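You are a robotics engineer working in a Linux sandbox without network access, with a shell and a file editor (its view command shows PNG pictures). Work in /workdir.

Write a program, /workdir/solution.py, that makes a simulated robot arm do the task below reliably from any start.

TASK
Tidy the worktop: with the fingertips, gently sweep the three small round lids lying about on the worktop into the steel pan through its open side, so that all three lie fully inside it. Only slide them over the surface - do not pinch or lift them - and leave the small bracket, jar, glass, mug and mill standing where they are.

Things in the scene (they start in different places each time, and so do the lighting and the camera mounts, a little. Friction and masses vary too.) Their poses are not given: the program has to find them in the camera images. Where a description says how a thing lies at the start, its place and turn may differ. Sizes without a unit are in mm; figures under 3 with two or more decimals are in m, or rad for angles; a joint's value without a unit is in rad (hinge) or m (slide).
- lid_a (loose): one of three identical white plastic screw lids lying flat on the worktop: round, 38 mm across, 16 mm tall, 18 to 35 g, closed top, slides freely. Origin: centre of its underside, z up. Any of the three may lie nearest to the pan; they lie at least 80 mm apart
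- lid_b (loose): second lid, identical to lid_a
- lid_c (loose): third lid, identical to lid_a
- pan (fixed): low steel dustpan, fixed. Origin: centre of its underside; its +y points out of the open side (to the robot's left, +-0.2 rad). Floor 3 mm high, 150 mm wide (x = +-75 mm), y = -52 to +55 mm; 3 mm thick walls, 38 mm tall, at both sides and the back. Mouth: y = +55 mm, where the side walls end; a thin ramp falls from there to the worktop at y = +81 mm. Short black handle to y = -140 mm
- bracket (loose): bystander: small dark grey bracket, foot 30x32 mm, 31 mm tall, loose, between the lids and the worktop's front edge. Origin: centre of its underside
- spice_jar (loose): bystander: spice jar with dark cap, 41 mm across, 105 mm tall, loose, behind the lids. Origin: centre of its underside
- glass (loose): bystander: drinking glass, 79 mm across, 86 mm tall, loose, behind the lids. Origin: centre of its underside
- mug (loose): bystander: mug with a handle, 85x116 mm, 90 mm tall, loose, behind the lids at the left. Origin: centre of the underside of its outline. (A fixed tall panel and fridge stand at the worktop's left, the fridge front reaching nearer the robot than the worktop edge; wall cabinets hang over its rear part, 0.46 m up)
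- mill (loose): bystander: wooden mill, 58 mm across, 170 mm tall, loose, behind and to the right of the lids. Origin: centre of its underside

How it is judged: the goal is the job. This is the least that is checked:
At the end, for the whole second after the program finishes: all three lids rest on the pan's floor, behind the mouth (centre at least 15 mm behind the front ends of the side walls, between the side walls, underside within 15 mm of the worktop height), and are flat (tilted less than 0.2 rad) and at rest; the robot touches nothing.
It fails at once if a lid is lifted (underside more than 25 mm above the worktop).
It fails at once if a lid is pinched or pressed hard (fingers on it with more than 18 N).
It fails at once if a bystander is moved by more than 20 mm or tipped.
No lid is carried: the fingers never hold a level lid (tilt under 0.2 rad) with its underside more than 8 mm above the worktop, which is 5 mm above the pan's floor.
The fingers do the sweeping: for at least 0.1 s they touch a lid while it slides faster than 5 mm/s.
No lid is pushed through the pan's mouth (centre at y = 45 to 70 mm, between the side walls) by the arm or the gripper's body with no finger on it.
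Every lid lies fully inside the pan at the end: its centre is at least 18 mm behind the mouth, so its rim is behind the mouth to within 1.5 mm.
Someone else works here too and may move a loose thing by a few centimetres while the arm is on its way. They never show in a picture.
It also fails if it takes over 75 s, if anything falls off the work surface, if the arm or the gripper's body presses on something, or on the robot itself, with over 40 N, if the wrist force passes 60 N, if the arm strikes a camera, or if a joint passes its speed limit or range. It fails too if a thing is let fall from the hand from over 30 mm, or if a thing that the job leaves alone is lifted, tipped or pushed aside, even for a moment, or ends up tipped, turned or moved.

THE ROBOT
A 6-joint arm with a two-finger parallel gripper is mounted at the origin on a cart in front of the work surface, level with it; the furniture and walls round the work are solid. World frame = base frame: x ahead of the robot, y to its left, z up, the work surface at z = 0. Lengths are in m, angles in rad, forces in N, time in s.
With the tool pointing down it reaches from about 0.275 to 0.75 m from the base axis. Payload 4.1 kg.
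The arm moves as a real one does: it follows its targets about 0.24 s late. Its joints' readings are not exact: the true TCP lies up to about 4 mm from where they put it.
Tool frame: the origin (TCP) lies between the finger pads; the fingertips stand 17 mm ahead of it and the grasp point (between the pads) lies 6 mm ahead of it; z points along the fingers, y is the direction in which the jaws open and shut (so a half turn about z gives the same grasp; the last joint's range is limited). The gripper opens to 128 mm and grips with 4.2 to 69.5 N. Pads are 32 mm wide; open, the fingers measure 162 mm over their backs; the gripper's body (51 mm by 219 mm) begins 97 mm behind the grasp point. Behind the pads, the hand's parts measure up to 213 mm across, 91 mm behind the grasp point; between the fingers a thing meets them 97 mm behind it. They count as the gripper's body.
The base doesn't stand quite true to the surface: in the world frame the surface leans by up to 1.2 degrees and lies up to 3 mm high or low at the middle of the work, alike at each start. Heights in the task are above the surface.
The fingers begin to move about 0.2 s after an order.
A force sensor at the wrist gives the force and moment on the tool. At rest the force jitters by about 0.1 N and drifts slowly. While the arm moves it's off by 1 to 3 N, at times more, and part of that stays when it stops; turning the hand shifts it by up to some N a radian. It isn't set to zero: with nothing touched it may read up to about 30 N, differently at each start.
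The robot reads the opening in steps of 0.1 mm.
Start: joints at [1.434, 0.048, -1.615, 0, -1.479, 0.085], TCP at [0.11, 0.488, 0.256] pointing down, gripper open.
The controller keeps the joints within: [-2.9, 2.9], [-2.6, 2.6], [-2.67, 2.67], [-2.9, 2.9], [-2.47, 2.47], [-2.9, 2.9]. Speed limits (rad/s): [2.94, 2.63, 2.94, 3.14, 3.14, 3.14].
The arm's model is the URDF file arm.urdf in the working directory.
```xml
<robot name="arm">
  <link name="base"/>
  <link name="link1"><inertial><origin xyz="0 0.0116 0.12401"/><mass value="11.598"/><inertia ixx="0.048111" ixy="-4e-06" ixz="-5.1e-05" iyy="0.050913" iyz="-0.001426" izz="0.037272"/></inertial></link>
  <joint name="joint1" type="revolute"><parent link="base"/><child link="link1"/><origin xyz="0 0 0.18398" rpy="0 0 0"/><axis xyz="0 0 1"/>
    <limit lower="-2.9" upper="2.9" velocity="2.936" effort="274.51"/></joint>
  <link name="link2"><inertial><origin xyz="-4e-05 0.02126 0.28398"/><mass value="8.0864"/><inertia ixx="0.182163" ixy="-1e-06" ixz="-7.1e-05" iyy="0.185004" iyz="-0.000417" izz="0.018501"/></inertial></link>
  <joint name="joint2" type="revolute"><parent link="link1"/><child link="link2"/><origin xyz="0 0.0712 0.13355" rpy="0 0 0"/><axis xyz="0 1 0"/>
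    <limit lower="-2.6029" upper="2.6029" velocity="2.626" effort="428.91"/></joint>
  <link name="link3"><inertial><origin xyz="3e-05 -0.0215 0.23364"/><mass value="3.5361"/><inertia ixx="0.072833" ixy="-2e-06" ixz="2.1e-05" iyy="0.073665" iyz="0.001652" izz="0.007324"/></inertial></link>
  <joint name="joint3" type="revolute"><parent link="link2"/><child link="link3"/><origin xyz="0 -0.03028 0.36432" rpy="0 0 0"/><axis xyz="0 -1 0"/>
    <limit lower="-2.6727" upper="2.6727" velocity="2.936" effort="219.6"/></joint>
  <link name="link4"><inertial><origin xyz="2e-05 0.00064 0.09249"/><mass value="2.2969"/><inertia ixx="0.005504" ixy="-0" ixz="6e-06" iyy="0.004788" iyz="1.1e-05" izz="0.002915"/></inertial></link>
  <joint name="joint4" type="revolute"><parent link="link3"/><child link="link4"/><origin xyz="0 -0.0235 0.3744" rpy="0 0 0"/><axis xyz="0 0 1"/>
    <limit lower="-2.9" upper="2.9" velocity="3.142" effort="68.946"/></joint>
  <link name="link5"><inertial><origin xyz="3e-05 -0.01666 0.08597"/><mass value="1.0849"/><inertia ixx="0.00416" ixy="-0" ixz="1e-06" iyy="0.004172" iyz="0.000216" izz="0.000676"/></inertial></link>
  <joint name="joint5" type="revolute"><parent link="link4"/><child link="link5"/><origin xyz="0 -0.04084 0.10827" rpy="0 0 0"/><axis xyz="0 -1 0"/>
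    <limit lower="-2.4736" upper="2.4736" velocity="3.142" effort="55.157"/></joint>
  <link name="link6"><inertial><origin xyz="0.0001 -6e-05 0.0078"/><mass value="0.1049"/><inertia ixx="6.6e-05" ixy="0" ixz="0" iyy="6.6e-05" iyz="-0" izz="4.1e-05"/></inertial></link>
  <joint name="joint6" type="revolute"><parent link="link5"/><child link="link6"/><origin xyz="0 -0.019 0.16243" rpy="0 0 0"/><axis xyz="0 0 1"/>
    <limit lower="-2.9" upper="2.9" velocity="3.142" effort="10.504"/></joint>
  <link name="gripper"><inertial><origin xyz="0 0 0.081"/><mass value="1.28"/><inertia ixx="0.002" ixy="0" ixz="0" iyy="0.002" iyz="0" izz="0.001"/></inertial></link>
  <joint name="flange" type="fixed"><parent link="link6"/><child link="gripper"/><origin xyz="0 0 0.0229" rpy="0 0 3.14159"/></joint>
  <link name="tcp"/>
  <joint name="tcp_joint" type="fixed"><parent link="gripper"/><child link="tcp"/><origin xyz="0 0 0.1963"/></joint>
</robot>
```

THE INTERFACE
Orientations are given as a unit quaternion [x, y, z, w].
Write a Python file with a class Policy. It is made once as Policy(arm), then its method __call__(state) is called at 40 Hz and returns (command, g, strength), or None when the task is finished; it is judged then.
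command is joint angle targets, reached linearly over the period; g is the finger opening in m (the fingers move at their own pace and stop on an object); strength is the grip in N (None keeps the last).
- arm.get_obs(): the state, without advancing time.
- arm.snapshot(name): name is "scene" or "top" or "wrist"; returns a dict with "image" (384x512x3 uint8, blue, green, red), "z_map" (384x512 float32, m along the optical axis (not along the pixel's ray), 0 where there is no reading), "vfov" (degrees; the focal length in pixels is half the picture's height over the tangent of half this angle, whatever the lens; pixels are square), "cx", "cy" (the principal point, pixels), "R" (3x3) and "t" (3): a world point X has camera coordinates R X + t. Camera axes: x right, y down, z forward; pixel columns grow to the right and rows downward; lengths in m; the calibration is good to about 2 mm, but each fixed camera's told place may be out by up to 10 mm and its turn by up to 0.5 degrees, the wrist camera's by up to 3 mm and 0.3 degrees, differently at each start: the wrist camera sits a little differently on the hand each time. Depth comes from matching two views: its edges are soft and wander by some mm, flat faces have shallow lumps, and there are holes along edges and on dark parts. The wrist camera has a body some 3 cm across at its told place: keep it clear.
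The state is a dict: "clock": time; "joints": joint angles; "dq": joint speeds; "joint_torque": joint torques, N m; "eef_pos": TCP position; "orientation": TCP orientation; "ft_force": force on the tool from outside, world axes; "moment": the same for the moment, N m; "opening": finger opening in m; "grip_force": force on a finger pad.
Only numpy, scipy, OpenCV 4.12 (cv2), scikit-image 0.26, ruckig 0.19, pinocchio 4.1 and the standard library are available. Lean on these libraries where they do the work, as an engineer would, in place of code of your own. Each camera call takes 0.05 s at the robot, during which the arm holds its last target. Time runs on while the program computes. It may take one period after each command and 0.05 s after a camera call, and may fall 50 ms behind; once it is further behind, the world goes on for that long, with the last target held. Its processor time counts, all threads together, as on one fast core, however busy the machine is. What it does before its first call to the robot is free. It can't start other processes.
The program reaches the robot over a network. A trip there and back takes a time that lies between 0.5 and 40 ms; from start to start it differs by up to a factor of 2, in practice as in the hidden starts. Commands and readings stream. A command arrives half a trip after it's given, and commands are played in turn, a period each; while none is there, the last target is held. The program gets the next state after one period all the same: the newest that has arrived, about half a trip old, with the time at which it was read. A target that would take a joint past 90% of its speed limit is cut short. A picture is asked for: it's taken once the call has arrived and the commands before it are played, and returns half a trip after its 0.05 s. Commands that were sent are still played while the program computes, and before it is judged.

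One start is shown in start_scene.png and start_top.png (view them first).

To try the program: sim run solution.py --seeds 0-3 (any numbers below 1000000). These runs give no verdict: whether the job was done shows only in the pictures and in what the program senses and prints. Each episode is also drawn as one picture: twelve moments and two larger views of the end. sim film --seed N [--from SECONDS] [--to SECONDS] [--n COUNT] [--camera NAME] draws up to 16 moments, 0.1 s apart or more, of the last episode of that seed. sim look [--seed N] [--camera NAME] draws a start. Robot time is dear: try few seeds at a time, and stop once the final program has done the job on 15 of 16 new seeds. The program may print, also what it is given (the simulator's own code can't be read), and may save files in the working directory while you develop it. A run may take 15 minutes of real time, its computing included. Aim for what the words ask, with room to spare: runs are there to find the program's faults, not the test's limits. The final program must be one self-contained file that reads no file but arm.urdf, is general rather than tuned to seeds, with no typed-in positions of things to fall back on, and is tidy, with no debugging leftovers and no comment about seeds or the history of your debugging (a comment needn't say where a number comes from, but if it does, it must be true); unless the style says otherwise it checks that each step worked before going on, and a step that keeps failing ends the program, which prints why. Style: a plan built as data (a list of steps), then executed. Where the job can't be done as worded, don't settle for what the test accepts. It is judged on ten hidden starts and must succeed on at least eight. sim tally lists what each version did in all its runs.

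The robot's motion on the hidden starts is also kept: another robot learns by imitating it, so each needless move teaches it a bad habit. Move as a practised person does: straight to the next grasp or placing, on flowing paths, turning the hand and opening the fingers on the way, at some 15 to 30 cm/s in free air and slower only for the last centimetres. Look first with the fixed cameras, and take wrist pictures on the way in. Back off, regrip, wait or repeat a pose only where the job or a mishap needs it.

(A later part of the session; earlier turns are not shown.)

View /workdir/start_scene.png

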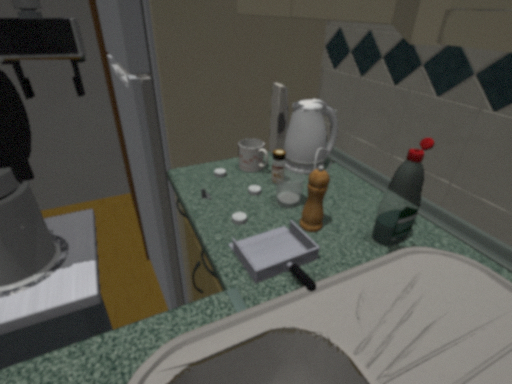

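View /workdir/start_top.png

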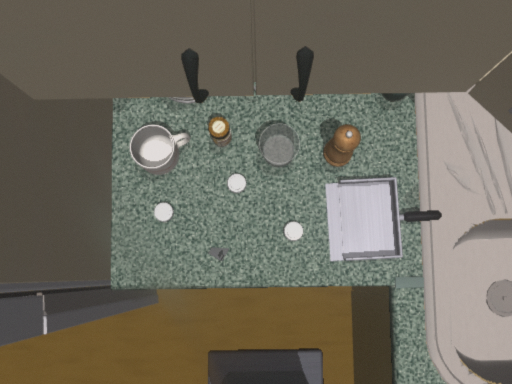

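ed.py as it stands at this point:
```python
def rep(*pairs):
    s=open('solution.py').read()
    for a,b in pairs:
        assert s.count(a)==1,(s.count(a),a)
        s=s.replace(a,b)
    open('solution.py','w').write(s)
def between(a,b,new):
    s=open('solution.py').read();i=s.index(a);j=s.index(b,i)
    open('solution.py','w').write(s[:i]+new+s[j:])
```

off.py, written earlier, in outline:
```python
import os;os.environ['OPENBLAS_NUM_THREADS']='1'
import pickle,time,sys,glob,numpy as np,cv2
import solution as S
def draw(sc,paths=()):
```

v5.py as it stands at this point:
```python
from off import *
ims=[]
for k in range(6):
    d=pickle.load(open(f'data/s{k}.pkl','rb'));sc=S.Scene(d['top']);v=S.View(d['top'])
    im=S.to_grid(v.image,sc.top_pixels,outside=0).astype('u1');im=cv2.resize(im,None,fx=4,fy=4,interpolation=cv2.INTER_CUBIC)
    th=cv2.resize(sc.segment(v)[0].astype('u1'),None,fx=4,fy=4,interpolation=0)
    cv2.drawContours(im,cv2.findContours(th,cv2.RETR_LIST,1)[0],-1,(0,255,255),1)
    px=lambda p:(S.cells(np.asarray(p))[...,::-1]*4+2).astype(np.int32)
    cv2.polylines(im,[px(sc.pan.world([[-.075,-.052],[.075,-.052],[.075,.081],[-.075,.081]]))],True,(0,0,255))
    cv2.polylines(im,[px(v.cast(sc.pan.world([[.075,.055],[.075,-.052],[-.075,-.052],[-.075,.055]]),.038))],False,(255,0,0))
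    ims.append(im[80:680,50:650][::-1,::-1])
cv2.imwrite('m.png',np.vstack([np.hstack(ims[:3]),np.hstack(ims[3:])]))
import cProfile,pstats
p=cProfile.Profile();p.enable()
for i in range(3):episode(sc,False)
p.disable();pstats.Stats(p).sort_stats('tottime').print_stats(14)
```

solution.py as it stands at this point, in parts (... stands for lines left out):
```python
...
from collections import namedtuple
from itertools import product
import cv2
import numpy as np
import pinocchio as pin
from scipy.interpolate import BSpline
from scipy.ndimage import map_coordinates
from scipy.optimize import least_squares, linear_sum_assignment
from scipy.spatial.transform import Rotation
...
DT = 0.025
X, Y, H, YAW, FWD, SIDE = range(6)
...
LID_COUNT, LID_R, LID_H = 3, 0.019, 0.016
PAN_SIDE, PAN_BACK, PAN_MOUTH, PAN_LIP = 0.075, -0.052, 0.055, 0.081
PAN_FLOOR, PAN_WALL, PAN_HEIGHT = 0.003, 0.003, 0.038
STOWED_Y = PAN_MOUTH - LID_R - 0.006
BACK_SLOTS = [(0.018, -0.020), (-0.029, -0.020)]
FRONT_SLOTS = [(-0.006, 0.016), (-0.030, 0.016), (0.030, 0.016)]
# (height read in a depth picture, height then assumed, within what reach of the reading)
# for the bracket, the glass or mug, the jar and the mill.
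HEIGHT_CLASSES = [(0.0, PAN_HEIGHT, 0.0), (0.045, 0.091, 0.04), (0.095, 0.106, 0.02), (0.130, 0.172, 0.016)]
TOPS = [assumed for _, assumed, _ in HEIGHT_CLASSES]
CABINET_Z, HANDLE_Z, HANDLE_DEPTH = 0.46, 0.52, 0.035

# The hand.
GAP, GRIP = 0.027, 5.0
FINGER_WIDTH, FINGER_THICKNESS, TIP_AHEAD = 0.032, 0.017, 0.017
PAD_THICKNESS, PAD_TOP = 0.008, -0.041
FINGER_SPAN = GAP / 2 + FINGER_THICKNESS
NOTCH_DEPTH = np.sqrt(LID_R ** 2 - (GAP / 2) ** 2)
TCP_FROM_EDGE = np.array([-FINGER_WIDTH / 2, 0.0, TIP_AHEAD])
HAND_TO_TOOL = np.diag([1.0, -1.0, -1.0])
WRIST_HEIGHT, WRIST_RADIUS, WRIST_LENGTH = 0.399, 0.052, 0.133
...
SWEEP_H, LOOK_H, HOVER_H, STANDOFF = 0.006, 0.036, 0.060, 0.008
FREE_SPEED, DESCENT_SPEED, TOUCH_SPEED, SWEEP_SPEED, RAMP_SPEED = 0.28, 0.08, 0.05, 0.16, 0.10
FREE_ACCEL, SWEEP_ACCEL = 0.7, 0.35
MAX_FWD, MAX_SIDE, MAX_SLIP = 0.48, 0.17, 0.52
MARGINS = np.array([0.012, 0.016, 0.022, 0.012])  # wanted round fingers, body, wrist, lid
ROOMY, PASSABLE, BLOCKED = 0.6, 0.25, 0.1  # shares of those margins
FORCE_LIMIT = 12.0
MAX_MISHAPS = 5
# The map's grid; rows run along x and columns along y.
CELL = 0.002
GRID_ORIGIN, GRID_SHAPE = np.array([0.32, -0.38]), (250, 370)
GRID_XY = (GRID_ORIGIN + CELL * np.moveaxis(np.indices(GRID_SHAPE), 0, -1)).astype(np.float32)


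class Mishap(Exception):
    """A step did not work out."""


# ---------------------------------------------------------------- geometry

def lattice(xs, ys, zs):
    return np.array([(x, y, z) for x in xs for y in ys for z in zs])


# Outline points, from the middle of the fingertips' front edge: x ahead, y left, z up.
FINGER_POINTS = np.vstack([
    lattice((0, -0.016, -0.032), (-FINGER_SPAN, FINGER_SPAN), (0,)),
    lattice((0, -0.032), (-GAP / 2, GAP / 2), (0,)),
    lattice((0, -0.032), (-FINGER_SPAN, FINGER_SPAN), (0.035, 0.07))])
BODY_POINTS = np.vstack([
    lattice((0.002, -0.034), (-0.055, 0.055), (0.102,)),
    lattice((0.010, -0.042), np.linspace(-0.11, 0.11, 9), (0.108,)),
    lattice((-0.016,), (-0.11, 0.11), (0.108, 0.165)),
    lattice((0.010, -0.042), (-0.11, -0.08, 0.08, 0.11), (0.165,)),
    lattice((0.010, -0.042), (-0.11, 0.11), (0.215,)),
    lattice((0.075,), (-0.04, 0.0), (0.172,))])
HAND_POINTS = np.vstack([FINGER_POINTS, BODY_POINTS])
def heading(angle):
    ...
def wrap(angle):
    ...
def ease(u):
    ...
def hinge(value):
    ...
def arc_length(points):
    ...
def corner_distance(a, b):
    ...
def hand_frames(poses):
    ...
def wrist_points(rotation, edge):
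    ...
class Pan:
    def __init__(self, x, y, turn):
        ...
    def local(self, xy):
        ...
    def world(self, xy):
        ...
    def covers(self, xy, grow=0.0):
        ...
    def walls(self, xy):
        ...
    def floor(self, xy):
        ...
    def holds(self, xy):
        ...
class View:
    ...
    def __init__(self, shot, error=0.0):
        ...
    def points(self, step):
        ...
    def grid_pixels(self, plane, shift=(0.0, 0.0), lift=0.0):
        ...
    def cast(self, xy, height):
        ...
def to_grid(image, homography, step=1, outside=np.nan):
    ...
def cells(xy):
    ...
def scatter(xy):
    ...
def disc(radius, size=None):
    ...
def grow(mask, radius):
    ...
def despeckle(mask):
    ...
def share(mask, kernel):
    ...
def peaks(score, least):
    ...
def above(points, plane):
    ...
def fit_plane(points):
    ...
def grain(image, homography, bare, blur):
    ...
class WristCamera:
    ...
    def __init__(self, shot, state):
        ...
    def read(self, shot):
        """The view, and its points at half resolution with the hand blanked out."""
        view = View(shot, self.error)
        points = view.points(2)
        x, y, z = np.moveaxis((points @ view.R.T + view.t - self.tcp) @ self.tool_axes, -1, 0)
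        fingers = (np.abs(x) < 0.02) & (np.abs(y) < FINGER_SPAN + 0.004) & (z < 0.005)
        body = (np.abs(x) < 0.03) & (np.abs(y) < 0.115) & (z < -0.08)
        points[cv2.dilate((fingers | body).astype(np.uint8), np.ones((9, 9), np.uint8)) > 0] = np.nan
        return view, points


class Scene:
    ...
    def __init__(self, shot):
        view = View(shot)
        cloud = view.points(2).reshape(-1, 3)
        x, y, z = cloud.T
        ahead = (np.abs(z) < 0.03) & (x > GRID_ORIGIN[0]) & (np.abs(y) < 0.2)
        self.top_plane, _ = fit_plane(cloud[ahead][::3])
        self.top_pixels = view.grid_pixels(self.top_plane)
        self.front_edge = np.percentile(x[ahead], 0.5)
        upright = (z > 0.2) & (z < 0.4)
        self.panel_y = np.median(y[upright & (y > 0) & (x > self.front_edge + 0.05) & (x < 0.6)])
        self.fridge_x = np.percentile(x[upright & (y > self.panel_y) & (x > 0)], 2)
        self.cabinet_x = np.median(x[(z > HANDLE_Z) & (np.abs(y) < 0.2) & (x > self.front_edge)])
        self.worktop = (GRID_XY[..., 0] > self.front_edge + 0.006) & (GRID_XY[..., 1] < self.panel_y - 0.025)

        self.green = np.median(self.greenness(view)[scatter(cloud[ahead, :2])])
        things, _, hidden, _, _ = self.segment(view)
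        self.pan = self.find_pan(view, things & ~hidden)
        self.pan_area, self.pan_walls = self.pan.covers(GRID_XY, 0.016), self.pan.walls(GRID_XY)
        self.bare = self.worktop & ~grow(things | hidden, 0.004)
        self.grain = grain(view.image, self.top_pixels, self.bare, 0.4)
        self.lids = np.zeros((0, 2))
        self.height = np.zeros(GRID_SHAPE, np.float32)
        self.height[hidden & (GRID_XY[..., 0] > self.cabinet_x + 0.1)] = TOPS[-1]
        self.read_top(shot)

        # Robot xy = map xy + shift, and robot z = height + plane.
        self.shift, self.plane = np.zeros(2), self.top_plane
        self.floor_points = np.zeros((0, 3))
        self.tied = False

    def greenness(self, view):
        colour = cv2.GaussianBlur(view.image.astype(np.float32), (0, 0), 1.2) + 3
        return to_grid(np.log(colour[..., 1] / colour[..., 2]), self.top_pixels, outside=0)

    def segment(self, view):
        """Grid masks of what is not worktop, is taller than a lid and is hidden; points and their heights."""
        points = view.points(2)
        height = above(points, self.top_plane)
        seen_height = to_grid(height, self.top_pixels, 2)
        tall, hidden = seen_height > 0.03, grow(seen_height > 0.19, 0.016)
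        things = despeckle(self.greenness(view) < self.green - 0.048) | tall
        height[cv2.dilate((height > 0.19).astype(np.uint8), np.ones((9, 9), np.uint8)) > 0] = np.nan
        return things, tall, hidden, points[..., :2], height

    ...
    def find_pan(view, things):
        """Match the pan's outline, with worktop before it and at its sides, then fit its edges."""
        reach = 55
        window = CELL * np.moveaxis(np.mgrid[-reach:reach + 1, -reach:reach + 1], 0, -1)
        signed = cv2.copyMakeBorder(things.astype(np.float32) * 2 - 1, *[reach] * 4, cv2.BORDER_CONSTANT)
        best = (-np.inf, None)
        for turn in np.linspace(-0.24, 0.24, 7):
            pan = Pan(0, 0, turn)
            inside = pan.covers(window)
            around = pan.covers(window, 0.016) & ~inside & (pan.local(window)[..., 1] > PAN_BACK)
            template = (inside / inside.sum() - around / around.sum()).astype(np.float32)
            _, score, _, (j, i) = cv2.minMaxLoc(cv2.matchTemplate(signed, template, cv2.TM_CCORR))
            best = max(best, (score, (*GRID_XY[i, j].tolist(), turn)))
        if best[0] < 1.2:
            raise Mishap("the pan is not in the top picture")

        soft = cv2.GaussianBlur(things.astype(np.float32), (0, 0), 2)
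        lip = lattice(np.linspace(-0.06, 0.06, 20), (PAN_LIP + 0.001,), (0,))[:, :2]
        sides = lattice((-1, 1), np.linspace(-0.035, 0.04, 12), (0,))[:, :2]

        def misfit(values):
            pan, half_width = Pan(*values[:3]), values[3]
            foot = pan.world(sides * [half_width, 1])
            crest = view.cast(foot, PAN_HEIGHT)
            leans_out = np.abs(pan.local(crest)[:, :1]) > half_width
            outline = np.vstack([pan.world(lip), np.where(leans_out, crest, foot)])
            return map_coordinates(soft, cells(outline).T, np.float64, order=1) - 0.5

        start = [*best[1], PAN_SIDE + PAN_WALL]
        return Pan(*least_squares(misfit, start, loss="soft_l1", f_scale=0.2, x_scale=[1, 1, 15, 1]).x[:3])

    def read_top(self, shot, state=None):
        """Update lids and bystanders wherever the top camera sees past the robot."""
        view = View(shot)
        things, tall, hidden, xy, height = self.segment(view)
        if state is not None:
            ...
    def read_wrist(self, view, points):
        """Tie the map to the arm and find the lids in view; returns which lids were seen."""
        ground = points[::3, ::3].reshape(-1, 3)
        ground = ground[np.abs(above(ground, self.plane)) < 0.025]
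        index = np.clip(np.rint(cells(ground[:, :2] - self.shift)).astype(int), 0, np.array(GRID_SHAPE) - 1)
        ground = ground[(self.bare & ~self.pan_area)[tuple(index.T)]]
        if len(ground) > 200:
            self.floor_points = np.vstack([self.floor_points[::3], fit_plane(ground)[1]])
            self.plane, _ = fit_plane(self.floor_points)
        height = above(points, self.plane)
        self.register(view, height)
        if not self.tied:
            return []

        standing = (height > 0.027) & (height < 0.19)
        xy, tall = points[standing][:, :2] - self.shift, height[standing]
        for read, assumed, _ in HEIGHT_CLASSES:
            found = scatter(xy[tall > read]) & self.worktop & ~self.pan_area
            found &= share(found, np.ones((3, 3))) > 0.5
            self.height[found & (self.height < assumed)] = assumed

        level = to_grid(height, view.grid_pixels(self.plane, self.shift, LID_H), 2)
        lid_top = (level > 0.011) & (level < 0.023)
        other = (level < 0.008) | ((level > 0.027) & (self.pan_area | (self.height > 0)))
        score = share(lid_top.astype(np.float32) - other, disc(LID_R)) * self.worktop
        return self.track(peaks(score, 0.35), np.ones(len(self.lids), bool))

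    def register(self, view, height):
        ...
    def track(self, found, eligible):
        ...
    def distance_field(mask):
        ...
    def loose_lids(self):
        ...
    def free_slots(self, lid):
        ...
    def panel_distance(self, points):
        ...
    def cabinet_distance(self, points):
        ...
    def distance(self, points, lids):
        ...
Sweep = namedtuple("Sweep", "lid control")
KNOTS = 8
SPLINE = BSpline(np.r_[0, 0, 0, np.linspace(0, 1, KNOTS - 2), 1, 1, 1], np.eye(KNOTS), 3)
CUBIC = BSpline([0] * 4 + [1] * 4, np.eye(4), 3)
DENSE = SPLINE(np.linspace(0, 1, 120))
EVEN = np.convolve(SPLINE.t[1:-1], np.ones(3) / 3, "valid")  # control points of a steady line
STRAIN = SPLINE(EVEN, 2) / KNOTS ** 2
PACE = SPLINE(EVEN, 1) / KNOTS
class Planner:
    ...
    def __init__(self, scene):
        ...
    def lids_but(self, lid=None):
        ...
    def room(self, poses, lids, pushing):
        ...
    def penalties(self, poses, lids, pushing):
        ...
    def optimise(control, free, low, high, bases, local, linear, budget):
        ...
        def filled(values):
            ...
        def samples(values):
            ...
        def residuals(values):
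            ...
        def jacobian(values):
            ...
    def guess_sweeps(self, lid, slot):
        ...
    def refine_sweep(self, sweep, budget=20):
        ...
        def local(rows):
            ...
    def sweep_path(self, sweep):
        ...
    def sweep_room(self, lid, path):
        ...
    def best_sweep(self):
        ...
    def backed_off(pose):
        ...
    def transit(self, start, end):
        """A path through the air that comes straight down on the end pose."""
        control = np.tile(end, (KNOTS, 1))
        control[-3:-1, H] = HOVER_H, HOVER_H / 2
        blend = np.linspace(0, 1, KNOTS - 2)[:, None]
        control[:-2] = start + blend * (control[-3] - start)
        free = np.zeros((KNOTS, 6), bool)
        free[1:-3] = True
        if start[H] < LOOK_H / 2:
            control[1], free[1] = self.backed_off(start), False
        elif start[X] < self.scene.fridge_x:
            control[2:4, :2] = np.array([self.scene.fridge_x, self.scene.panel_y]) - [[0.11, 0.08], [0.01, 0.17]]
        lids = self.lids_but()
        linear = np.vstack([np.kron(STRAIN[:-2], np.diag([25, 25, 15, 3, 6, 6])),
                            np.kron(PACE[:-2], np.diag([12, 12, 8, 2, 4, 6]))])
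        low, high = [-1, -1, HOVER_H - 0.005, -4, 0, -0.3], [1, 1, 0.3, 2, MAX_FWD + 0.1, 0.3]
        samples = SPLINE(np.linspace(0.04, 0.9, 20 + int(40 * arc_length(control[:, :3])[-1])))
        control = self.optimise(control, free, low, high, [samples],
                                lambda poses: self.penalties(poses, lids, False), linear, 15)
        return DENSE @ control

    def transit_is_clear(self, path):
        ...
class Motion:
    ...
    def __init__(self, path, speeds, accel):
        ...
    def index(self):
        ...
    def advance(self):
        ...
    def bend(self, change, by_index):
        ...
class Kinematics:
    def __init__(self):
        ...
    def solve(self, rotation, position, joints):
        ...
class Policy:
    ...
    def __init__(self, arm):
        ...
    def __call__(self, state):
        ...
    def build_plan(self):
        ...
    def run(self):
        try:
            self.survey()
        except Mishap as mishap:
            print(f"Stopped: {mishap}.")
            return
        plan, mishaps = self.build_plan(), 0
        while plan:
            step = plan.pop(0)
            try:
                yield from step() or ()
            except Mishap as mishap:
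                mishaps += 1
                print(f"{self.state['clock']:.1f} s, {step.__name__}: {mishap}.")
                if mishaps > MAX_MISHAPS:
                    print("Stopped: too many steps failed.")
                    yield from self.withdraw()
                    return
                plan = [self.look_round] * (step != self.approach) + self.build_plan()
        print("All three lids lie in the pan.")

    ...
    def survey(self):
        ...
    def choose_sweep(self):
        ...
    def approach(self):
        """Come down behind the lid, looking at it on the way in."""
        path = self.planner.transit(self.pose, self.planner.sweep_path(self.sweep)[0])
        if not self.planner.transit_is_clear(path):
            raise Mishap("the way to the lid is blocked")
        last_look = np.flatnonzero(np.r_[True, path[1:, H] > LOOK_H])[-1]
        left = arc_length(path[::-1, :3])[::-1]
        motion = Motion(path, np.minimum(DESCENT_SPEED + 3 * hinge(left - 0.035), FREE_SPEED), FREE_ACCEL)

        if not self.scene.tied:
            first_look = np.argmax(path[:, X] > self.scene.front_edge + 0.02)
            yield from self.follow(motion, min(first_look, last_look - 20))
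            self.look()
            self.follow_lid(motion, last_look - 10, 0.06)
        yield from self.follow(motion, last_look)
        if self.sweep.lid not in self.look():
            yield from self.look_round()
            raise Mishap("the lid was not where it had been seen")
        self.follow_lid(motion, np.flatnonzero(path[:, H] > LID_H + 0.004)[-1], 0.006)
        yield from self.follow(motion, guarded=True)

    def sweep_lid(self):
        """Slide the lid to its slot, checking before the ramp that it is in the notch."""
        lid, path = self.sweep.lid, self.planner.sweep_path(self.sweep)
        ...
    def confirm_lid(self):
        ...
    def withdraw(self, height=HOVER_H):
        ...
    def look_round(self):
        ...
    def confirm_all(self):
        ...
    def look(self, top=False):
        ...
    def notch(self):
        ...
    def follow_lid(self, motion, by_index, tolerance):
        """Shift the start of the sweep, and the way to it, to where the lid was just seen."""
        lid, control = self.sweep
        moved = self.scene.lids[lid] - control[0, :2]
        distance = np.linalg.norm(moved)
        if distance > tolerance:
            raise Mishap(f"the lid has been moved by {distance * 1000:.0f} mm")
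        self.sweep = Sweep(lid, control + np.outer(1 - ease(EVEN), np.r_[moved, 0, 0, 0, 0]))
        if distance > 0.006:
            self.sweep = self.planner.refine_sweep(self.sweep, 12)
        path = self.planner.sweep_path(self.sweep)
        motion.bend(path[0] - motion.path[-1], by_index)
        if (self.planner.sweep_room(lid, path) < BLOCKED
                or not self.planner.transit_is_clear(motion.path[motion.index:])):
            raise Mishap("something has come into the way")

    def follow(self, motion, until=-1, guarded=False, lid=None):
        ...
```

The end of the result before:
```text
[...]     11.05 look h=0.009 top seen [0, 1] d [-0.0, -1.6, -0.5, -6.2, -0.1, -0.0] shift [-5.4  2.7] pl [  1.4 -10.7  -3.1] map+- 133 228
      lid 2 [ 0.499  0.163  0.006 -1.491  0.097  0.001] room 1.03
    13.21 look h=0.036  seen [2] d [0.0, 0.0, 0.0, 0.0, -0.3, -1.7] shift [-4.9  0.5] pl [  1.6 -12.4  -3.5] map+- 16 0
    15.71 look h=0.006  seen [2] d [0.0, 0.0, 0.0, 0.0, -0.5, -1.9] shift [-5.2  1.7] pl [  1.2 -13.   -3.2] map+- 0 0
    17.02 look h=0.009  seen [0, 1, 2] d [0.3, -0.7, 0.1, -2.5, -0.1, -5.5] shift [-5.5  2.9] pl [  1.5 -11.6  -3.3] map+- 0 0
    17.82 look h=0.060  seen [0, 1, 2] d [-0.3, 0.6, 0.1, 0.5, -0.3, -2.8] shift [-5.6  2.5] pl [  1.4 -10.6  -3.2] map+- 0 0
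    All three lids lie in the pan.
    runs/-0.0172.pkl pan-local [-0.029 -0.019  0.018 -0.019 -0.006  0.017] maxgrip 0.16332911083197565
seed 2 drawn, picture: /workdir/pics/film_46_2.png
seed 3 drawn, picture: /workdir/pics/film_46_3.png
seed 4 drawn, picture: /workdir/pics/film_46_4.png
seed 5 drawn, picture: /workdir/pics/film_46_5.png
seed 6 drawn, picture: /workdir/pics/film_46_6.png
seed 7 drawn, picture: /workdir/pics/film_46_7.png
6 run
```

```bash
cd /workdir; python3 - <<'E'
from ed import *
rep(('''    """A step did not work out."""
''','''    """A step did not work out."""


class Moved(Mishap):
    """A thing was seen in a new place, so the path to the lid no longer serves."""
'''),
("np.ones((9, 9), np.uint8)) > 0] = np.nan\n        return view","np.ones((7, 7), np.uint8)) > 0] = np.nan\n        return view"),
("""        return self.track(peaks(score, 0.35), np.ones(len(self.lids), bool))
""","""        found = peaks(score, 0.25)
        # A lid that is half hidden tells whether it has moved, but not its exact place.
        for place, seen_share in zip(found, map_coordinates(score, cells(found).T, order=0)):
            distance = np.linalg.norm(self.lids - place, axis=1)
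            if seen_share < 0.7 and distance.min() < 0.01:
                place[:] = self.lids[distance.argmin()]
        return self.track(found, np.ones(len(self.lids), bool))
"""),
("""        control = np.tile(end, (KNOTS, 1))
        control[-3:-1, H] = HOVER_H, HOVER_H / 2
""","""        beside = start[H] > LOOK_H - 0.01 and np.linalg.norm((end - start)[:2]) < 0.06
        hover = min(start[H], HOVER_H) if beside else HOVER_H
        control = np.tile(end, (KNOTS, 1))
        control[-3:-1, H] = hover, hover / 2
"""),
("[-1, -1, HOVER_H - 0.005, -4","[-1, -1, hover - 0.005, -4"),
("[self.look_round] * (step != self.approach) + self.build_plan()","([] if isinstance(mishap, Moved) else [self.look_round]) + self.build_plan()"),
('raise Mishap(f"the lid has been moved','raise Moved(f"the lid has been moved'),
('raise Mishap("something has come into the way")','raise Moved("something has come into the way")'),
)
between("        last_look = np.flatnonzero","        self.follow_lid(motion, np.flat",'''        left = arc_length(path[::-1, :3])[::-1]
        motion = Motion(path, np.minimum(DESCENT_SPEED + 3 * hinge(left - 0.035), FREE_SPEED), FREE_ACCEL)
        last_look = np.flatnonzero(path[:, H] > min(LOOK_H, path[:, H].max() - 0.008))[-1]

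        # Coming from the start, also look on reaching the worktop and before the fingers hide their landing place.
        early_looks = []
        if self.pose[X] < self.scene.front_edge:
            on_worktop, near = np.argmax(path[:, X] > self.scene.front_edge + 0.02), np.argmax(left < 0.11)
            early_looks = [on_worktop, near] if left[on_worktop] > left[near] + 0.08 else [near]
        for index in early_looks:
            yield from self.follow(motion, index)
            self.look()
            self.follow_lid(motion, last_look, 0.06)

        yield from self.follow(motion, last_look)
        if self.sweep.lid not in self.look():
            raise Mishap("the lid is not to be seen where it was")
''')
E
cat > st.py <<'E'
from off import *
import copy
from multiprocessing import Pool
def job(a):
    n,f=a;rng=np.random.default_rng(n);d=pickle.load(open(f,'rb'));sc=S.Scene(d['top']);out=[]
    l0=sc.lids.copy()
    for i in range(9):
        sc.lids=l0.copy();k=i%3;sc.lids[k]+=S.heading(rng.uniform(0,7))*rng.uniform(.018,.035)
        if sc.distance(np.r_[sc.lids[k],-1][None],np.delete(sc.lids,k,0))[0]<.019+.008 or sc.pan.covers(sc.lids[k],.02):continue
        t=time.process_time();p,w=episode(sc,False);out.append((n,w,time.process_time()-t,sc.lids.copy(),cv2.resize(draw(sc,p),None,fx=.55,fy=.55,interpolation=cv2.INTER_AREA) if w<.3 else None))
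    return out
r=sum(Pool(4).map(job,list(enumerate(sorted(glob.glob('data/*.pkl'))))),[])
w=np.array([x[1] for x in r]);print(len(r),(w<0).sum(),(w<.4).sum(),(w<.6).sum(),np.percentile([x[2] for x in r],[50,90,99]))
ims=[x[4] for x in r if x[4] is not None]
for x in r:
    if x[1]<.3:print(x[0],x[1],x[3].ravel())
ims+=[ims[0]*0]*(-len(ims)%4);cv2.imwrite('m.png',np.vstack([np.hstack(ims[i:i+4]) for i in range(0,len(ims),4)]))
E
python3 st.py | grep -v 'no clear'
cat > v9.py <<'E'
from off import *
for f in sorted(glob.glob('runs/*.pkl')):
    log,pics,ev=pickle.load(open(f,'rb'))
    t=np.array([l[0]['clock'] for l in log]);print(f,[(float(round(t[i],1)),float(round(d,2))) for i,d in enumerate(np.diff(t)) if d>.1])
E
python3 v9.py; sed -e "s#for k in range(6)#for k in (7,14,27,16,5,10)#; s#f'data/s{k}.pkl'#sorted(glob.glob('data/t*'))[k]#; s#m.png#m2.png#; /import cProfile/,\$d" v5.py > v5b.py; python3 v5b.py
```

View /workdir/m.png

View /workdir/m2.png

```text
313 4 8 14 [0.288 0.413 0.843]
0 -2 [ 0.471  0.089  0.585  0.199  0.615 -0.025]
0 -2 [ 0.471  0.089  0.585  0.199  0.603 -0.016]
0 -2 [ 0.471  0.089  0.585  0.199  0.614 -0.013]
30 -2 [ 0.593  0.115  0.491  0.074  0.602 -0.067]
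runs/-0.0172.pkl [(0.0, 0.24), (6.3, 0.2), (11.0, 0.26)]
runs/-0.0264.pkl [(0.0, 0.42), (6.9, 0.19), (8.5, 0.12), (12.0, 0.13)]
runs/0.0022.pkl [(0.0, 0.43), (3.8, 0.16), (5.2, 0.14), (7.0, 0.31), (12.6, 0.32), (18.2, 0.14), (19.6, 0.12)]
runs/0.0082.pkl [(0.0, 0.39), (5.0, 0.17), (6.6, 0.4), (8.4, 0.15), (10.2, 0.12), (12.0, 0.35), (14.1, 0.18), (16.6, 0.12), (17.9, 0.16)]
runs/0.0094.pkl [(0.0, 0.3), (6.9, 0.19), (12.4, 0.53), (13.9, 0.34)]
runs/0.0111.pkl [(0.0, 0.55), (4.0, 0.13), (5.7, 0.14), (7.6, 0.28), (12.0, 0.17), (13.8, 0.39), (16.1, 0.14), (18.8, 0.14)]
runs/0.0115.pkl [(0.0, 0.38), (5.6, 0.12), (7.7, 0.24), (13.7, 0.36), (16.1, 0.12), (20.7, 0.13)]
runs/0.0170.pkl [(0.0, 0.48), (4.9, 0.13), (6.8, 0.3), (10.1, 0.16), (12.0, 0.26), (14.3, 0.14), (17.2, 0.13)]
```

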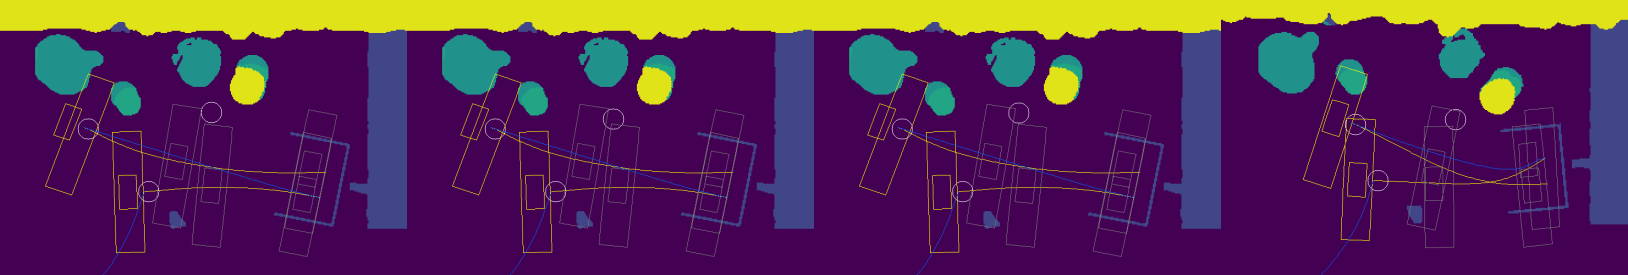

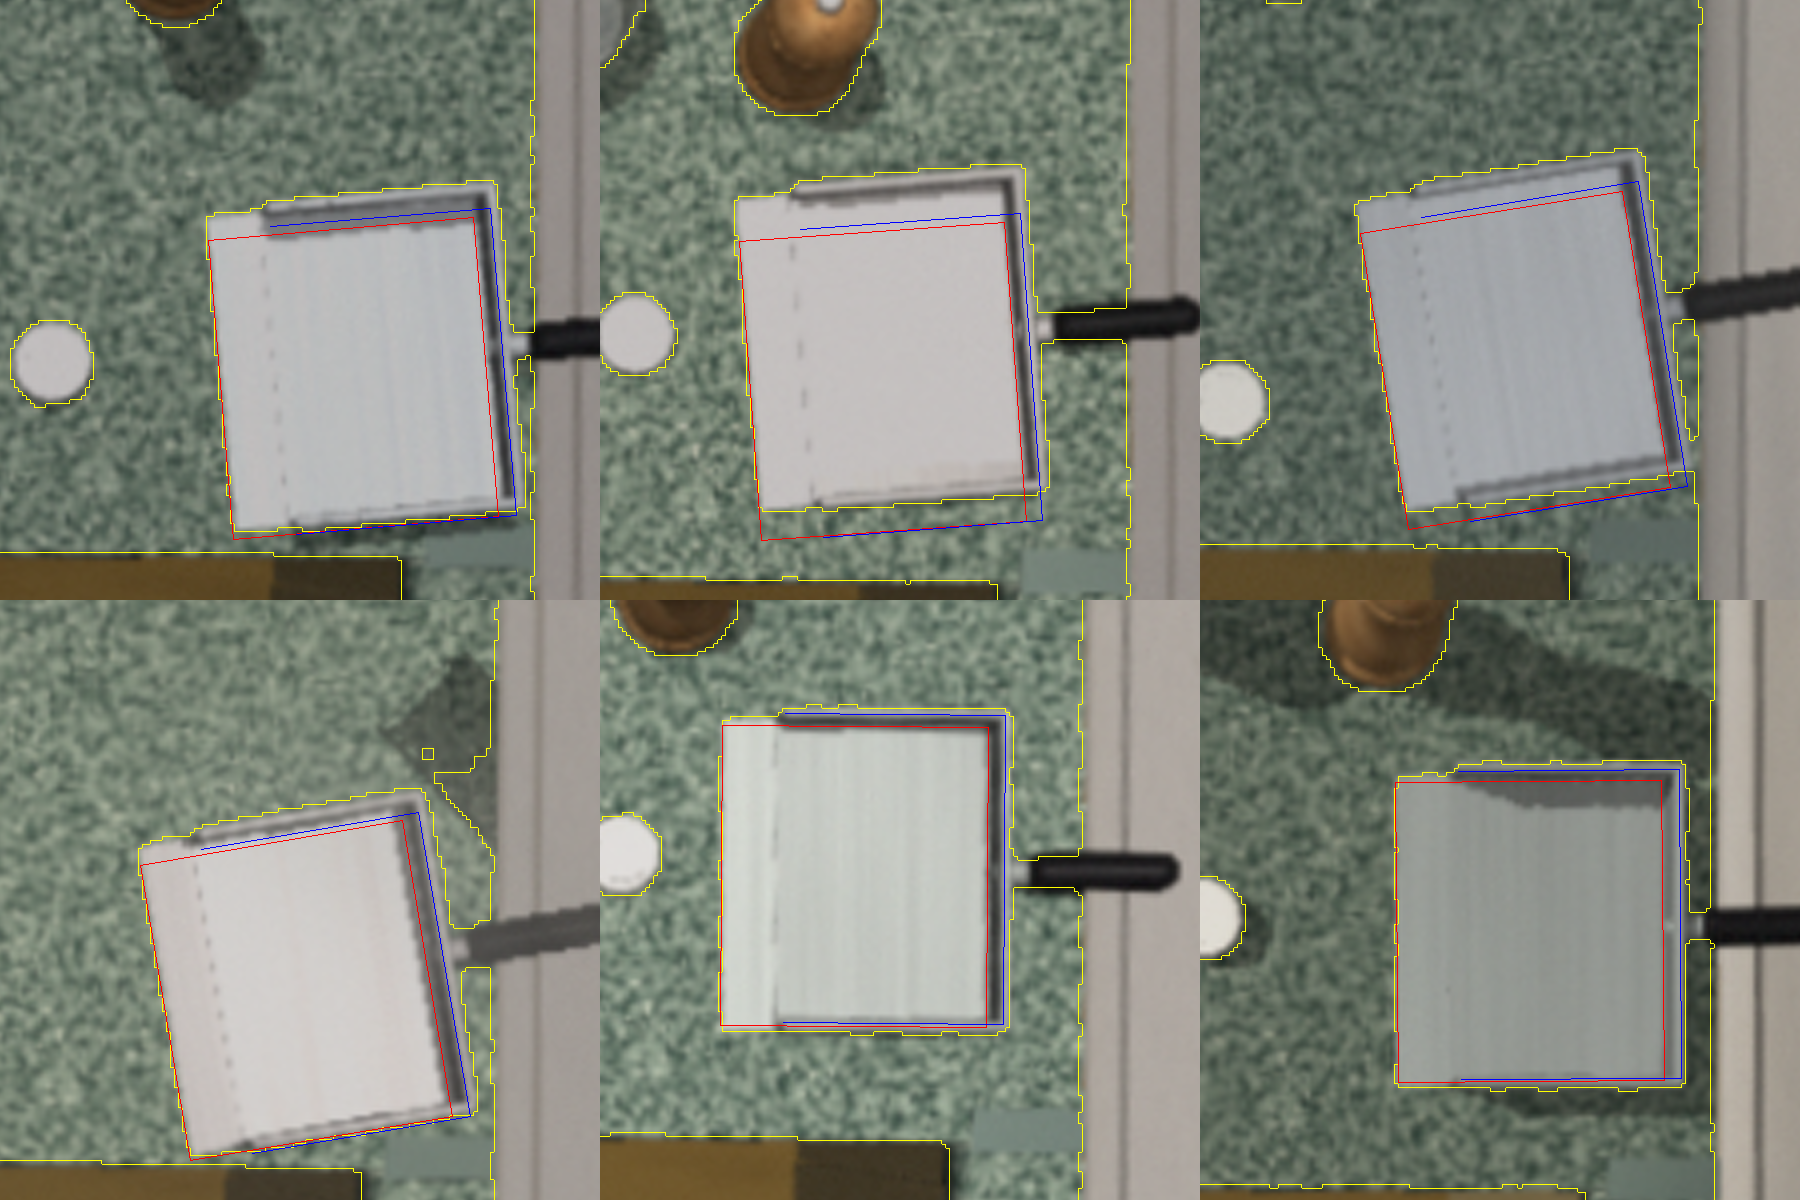

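```bash
cd /workdir; python3 - <<'E'
from ed import *
rep(("""        start = [*best[1], PAN_SIDE + PAN_WALL]
        return Pan(*least_squares(misfit, start, loss="soft_l1", f_scale=0.2, x_scale=[1, 1, 15, 1]).x[:3])
""","""        start, play = np.array([*best[1], PAN_SIDE + PAN_WALL]), np.array([0.008, 0.008, 0.08, 0.003])
        fit = least_squares(misfit, start, bounds=(start - play, start + play), x_scale=play)
        if np.median(np.abs(fit.fun)) > 0.2:
            raise Mishap("the pan's outline does not fit the top picture")
        return Pan(*fit.x[:3])
"""),
("""        self.green = np.median(self.greenness(view)[scatter(cloud[ahead, :2])])
        things, _, hidden, _, _ = self.segment(view)
        self.pan = self.find_pan(view, things & ~hidden)
""","""        self.green_limit = self.find_green_limit(self.greenness(view), scatter(cloud[ahead, :2]))
        things, _, hidden, _, _ = self.segment(view)
        self.pan = self.find_pan(view, things & ~hidden & self.worktop)
"""),
("self.greenness(view) < self.green - 0.048","self.greenness(view) < self.green_limit"),
("""    def segment(self, view):""",'''    def find_green_limit(self, greenness, flat):
        """For each cell, the greenness halfway between white and the worktop nearby, which glare pales."""
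        local = np.median(greenness[flat])
        white = local - WORKTOP_GREENNESS
        for _ in range(3):
            bare = self.worktop & ~grow(despeckle(greenness < 0.55 * local + 0.45 * white), 0.004)
            total, weight = (cv2.blur(cv2.blur(m.astype(np.float32), (25, 25)), (25, 25))
                             for m in (greenness * bare, bare))
            local = (total + 0.02 * local) / (weight + 0.02)
        return 0.55 * local + 0.45 * white

    def segment(self, view):'''),
("CABINET_Z, HANDLE_Z","WORKTOP_GREENNESS = 0.105  # log of green over red, compared with white\nCABINET_Z, HANDLE_Z"),
)
E
cat > v10.py <<'E'
from off import *
ims=[]
for f in sorted(glob.glob('data/*')):
    d=pickle.load(open(f,'rb'));sc=S.Scene(d['top']);v=S.View(d['top'])
    im=S.to_grid(v.image,sc.top_pixels,outside=0).astype('u1')
    cv2.drawContours(im,cv2.findContours(sc.segment(v)[0].astype('u1'),cv2.RETR_LIST,1)[0],-1,(0,255,255),1)
    px=lambda p:(S.cells(np.asarray(p))[...,::-1]*8).astype(np.int32)
    cv2.polylines(im,[px(sc.pan.world([[-.072,-.05],[.072,-.05],[.072,.078],[-.072,.078]]))],True,(0,0,255),1,16,3)
    for l in sc.lids:cv2.circle(im,tuple(px(l).tolist()),16,(0,0,255),-1,16,3)
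    ims.append(im[20:230,25:350][::-1,::-1])
cv2.imwrite('m.png',np.vstack([np.hstack(ims[i:i+6]) for i in range(0,36,6)]))
log,pics,ev=pickle.load(open('runs/0.0170.pkl','rb'))
import cProfile,pstats
sc=S.Scene(pics[0][2]);w=S.WristCamera(pics[1][2],pics[1][1])
p=cProfile.Profile();p.enable()
for n,st,c in pics[2:]:
    if n=='wrist':sc.read_wrist(*w.read(c))
    else: sc.read_top(c,st)
p.disable();pstats.Stats(p).sort_stats('cumtime').print_stats(22)
E
python3 v10.py | cut -c1-150
```

View /workdir/m.png

```text
         16585 function calls in 0.605 seconds

   Ordered by: cumulative time
   List reduced from 185 to 22 due to restriction <22>

   ncalls  tottime  percall  cumtime  percall filename:lineno(function)
       11    0.014    0.001    0.460    0.042 /workdir/solution.py:425(read_wrist)
       59    0.001    0.000    0.257    0.004 /workdir/solution.py:240(share)
       59    0.254    0.004    0.254    0.004 {filter2D}
       11    0.002    0.000    0.136    0.012 /workdir/solution.py:458(register)
        2    0.003    0.002    0.105    0.053 /workdir/solution.py:403(read_top)
       11    0.094    0.009    0.094    0.009 {matchTemplate}
       13    0.006    0.000    0.077    0.006 /workdir/solution.py:473(track)
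      140    0.067    0.000    0.067    0.000 {distanceTransform}
       52    0.005    0.000    0.057    0.001 /workdir/solution.py:488(distance_field)
      156    0.001    0.000    0.049    0.000 /workdir/solution.py:490(<genexpr>)
       11    0.022    0.002    0.040    0.004 /workdir/solution.py:299(read)
       22    0.007    0.000    0.031    0.001 /workdir/solution.py:260(fit_plane)
       37    0.001    0.000    0.029    0.001 /workdir/solution.py:208(to_grid)
       37    0.026    0.001    0.026    0.001 {warpPerspective}
       11    0.002    0.000    0.023    0.002 /workdir/solution.py:271(grain)
       36    0.001    0.000    0.022    0.001 /workdir/solution.py:232(grow)
       13    0.014    0.001    0.018    0.001 /workdir/solution.py:187(points)
        2    0.000    0.000    0.013    0.007 /workdir/solution.py:358(segment)
       24    0.012    0.000    0.012    0.000 {GaussianBlur}
```

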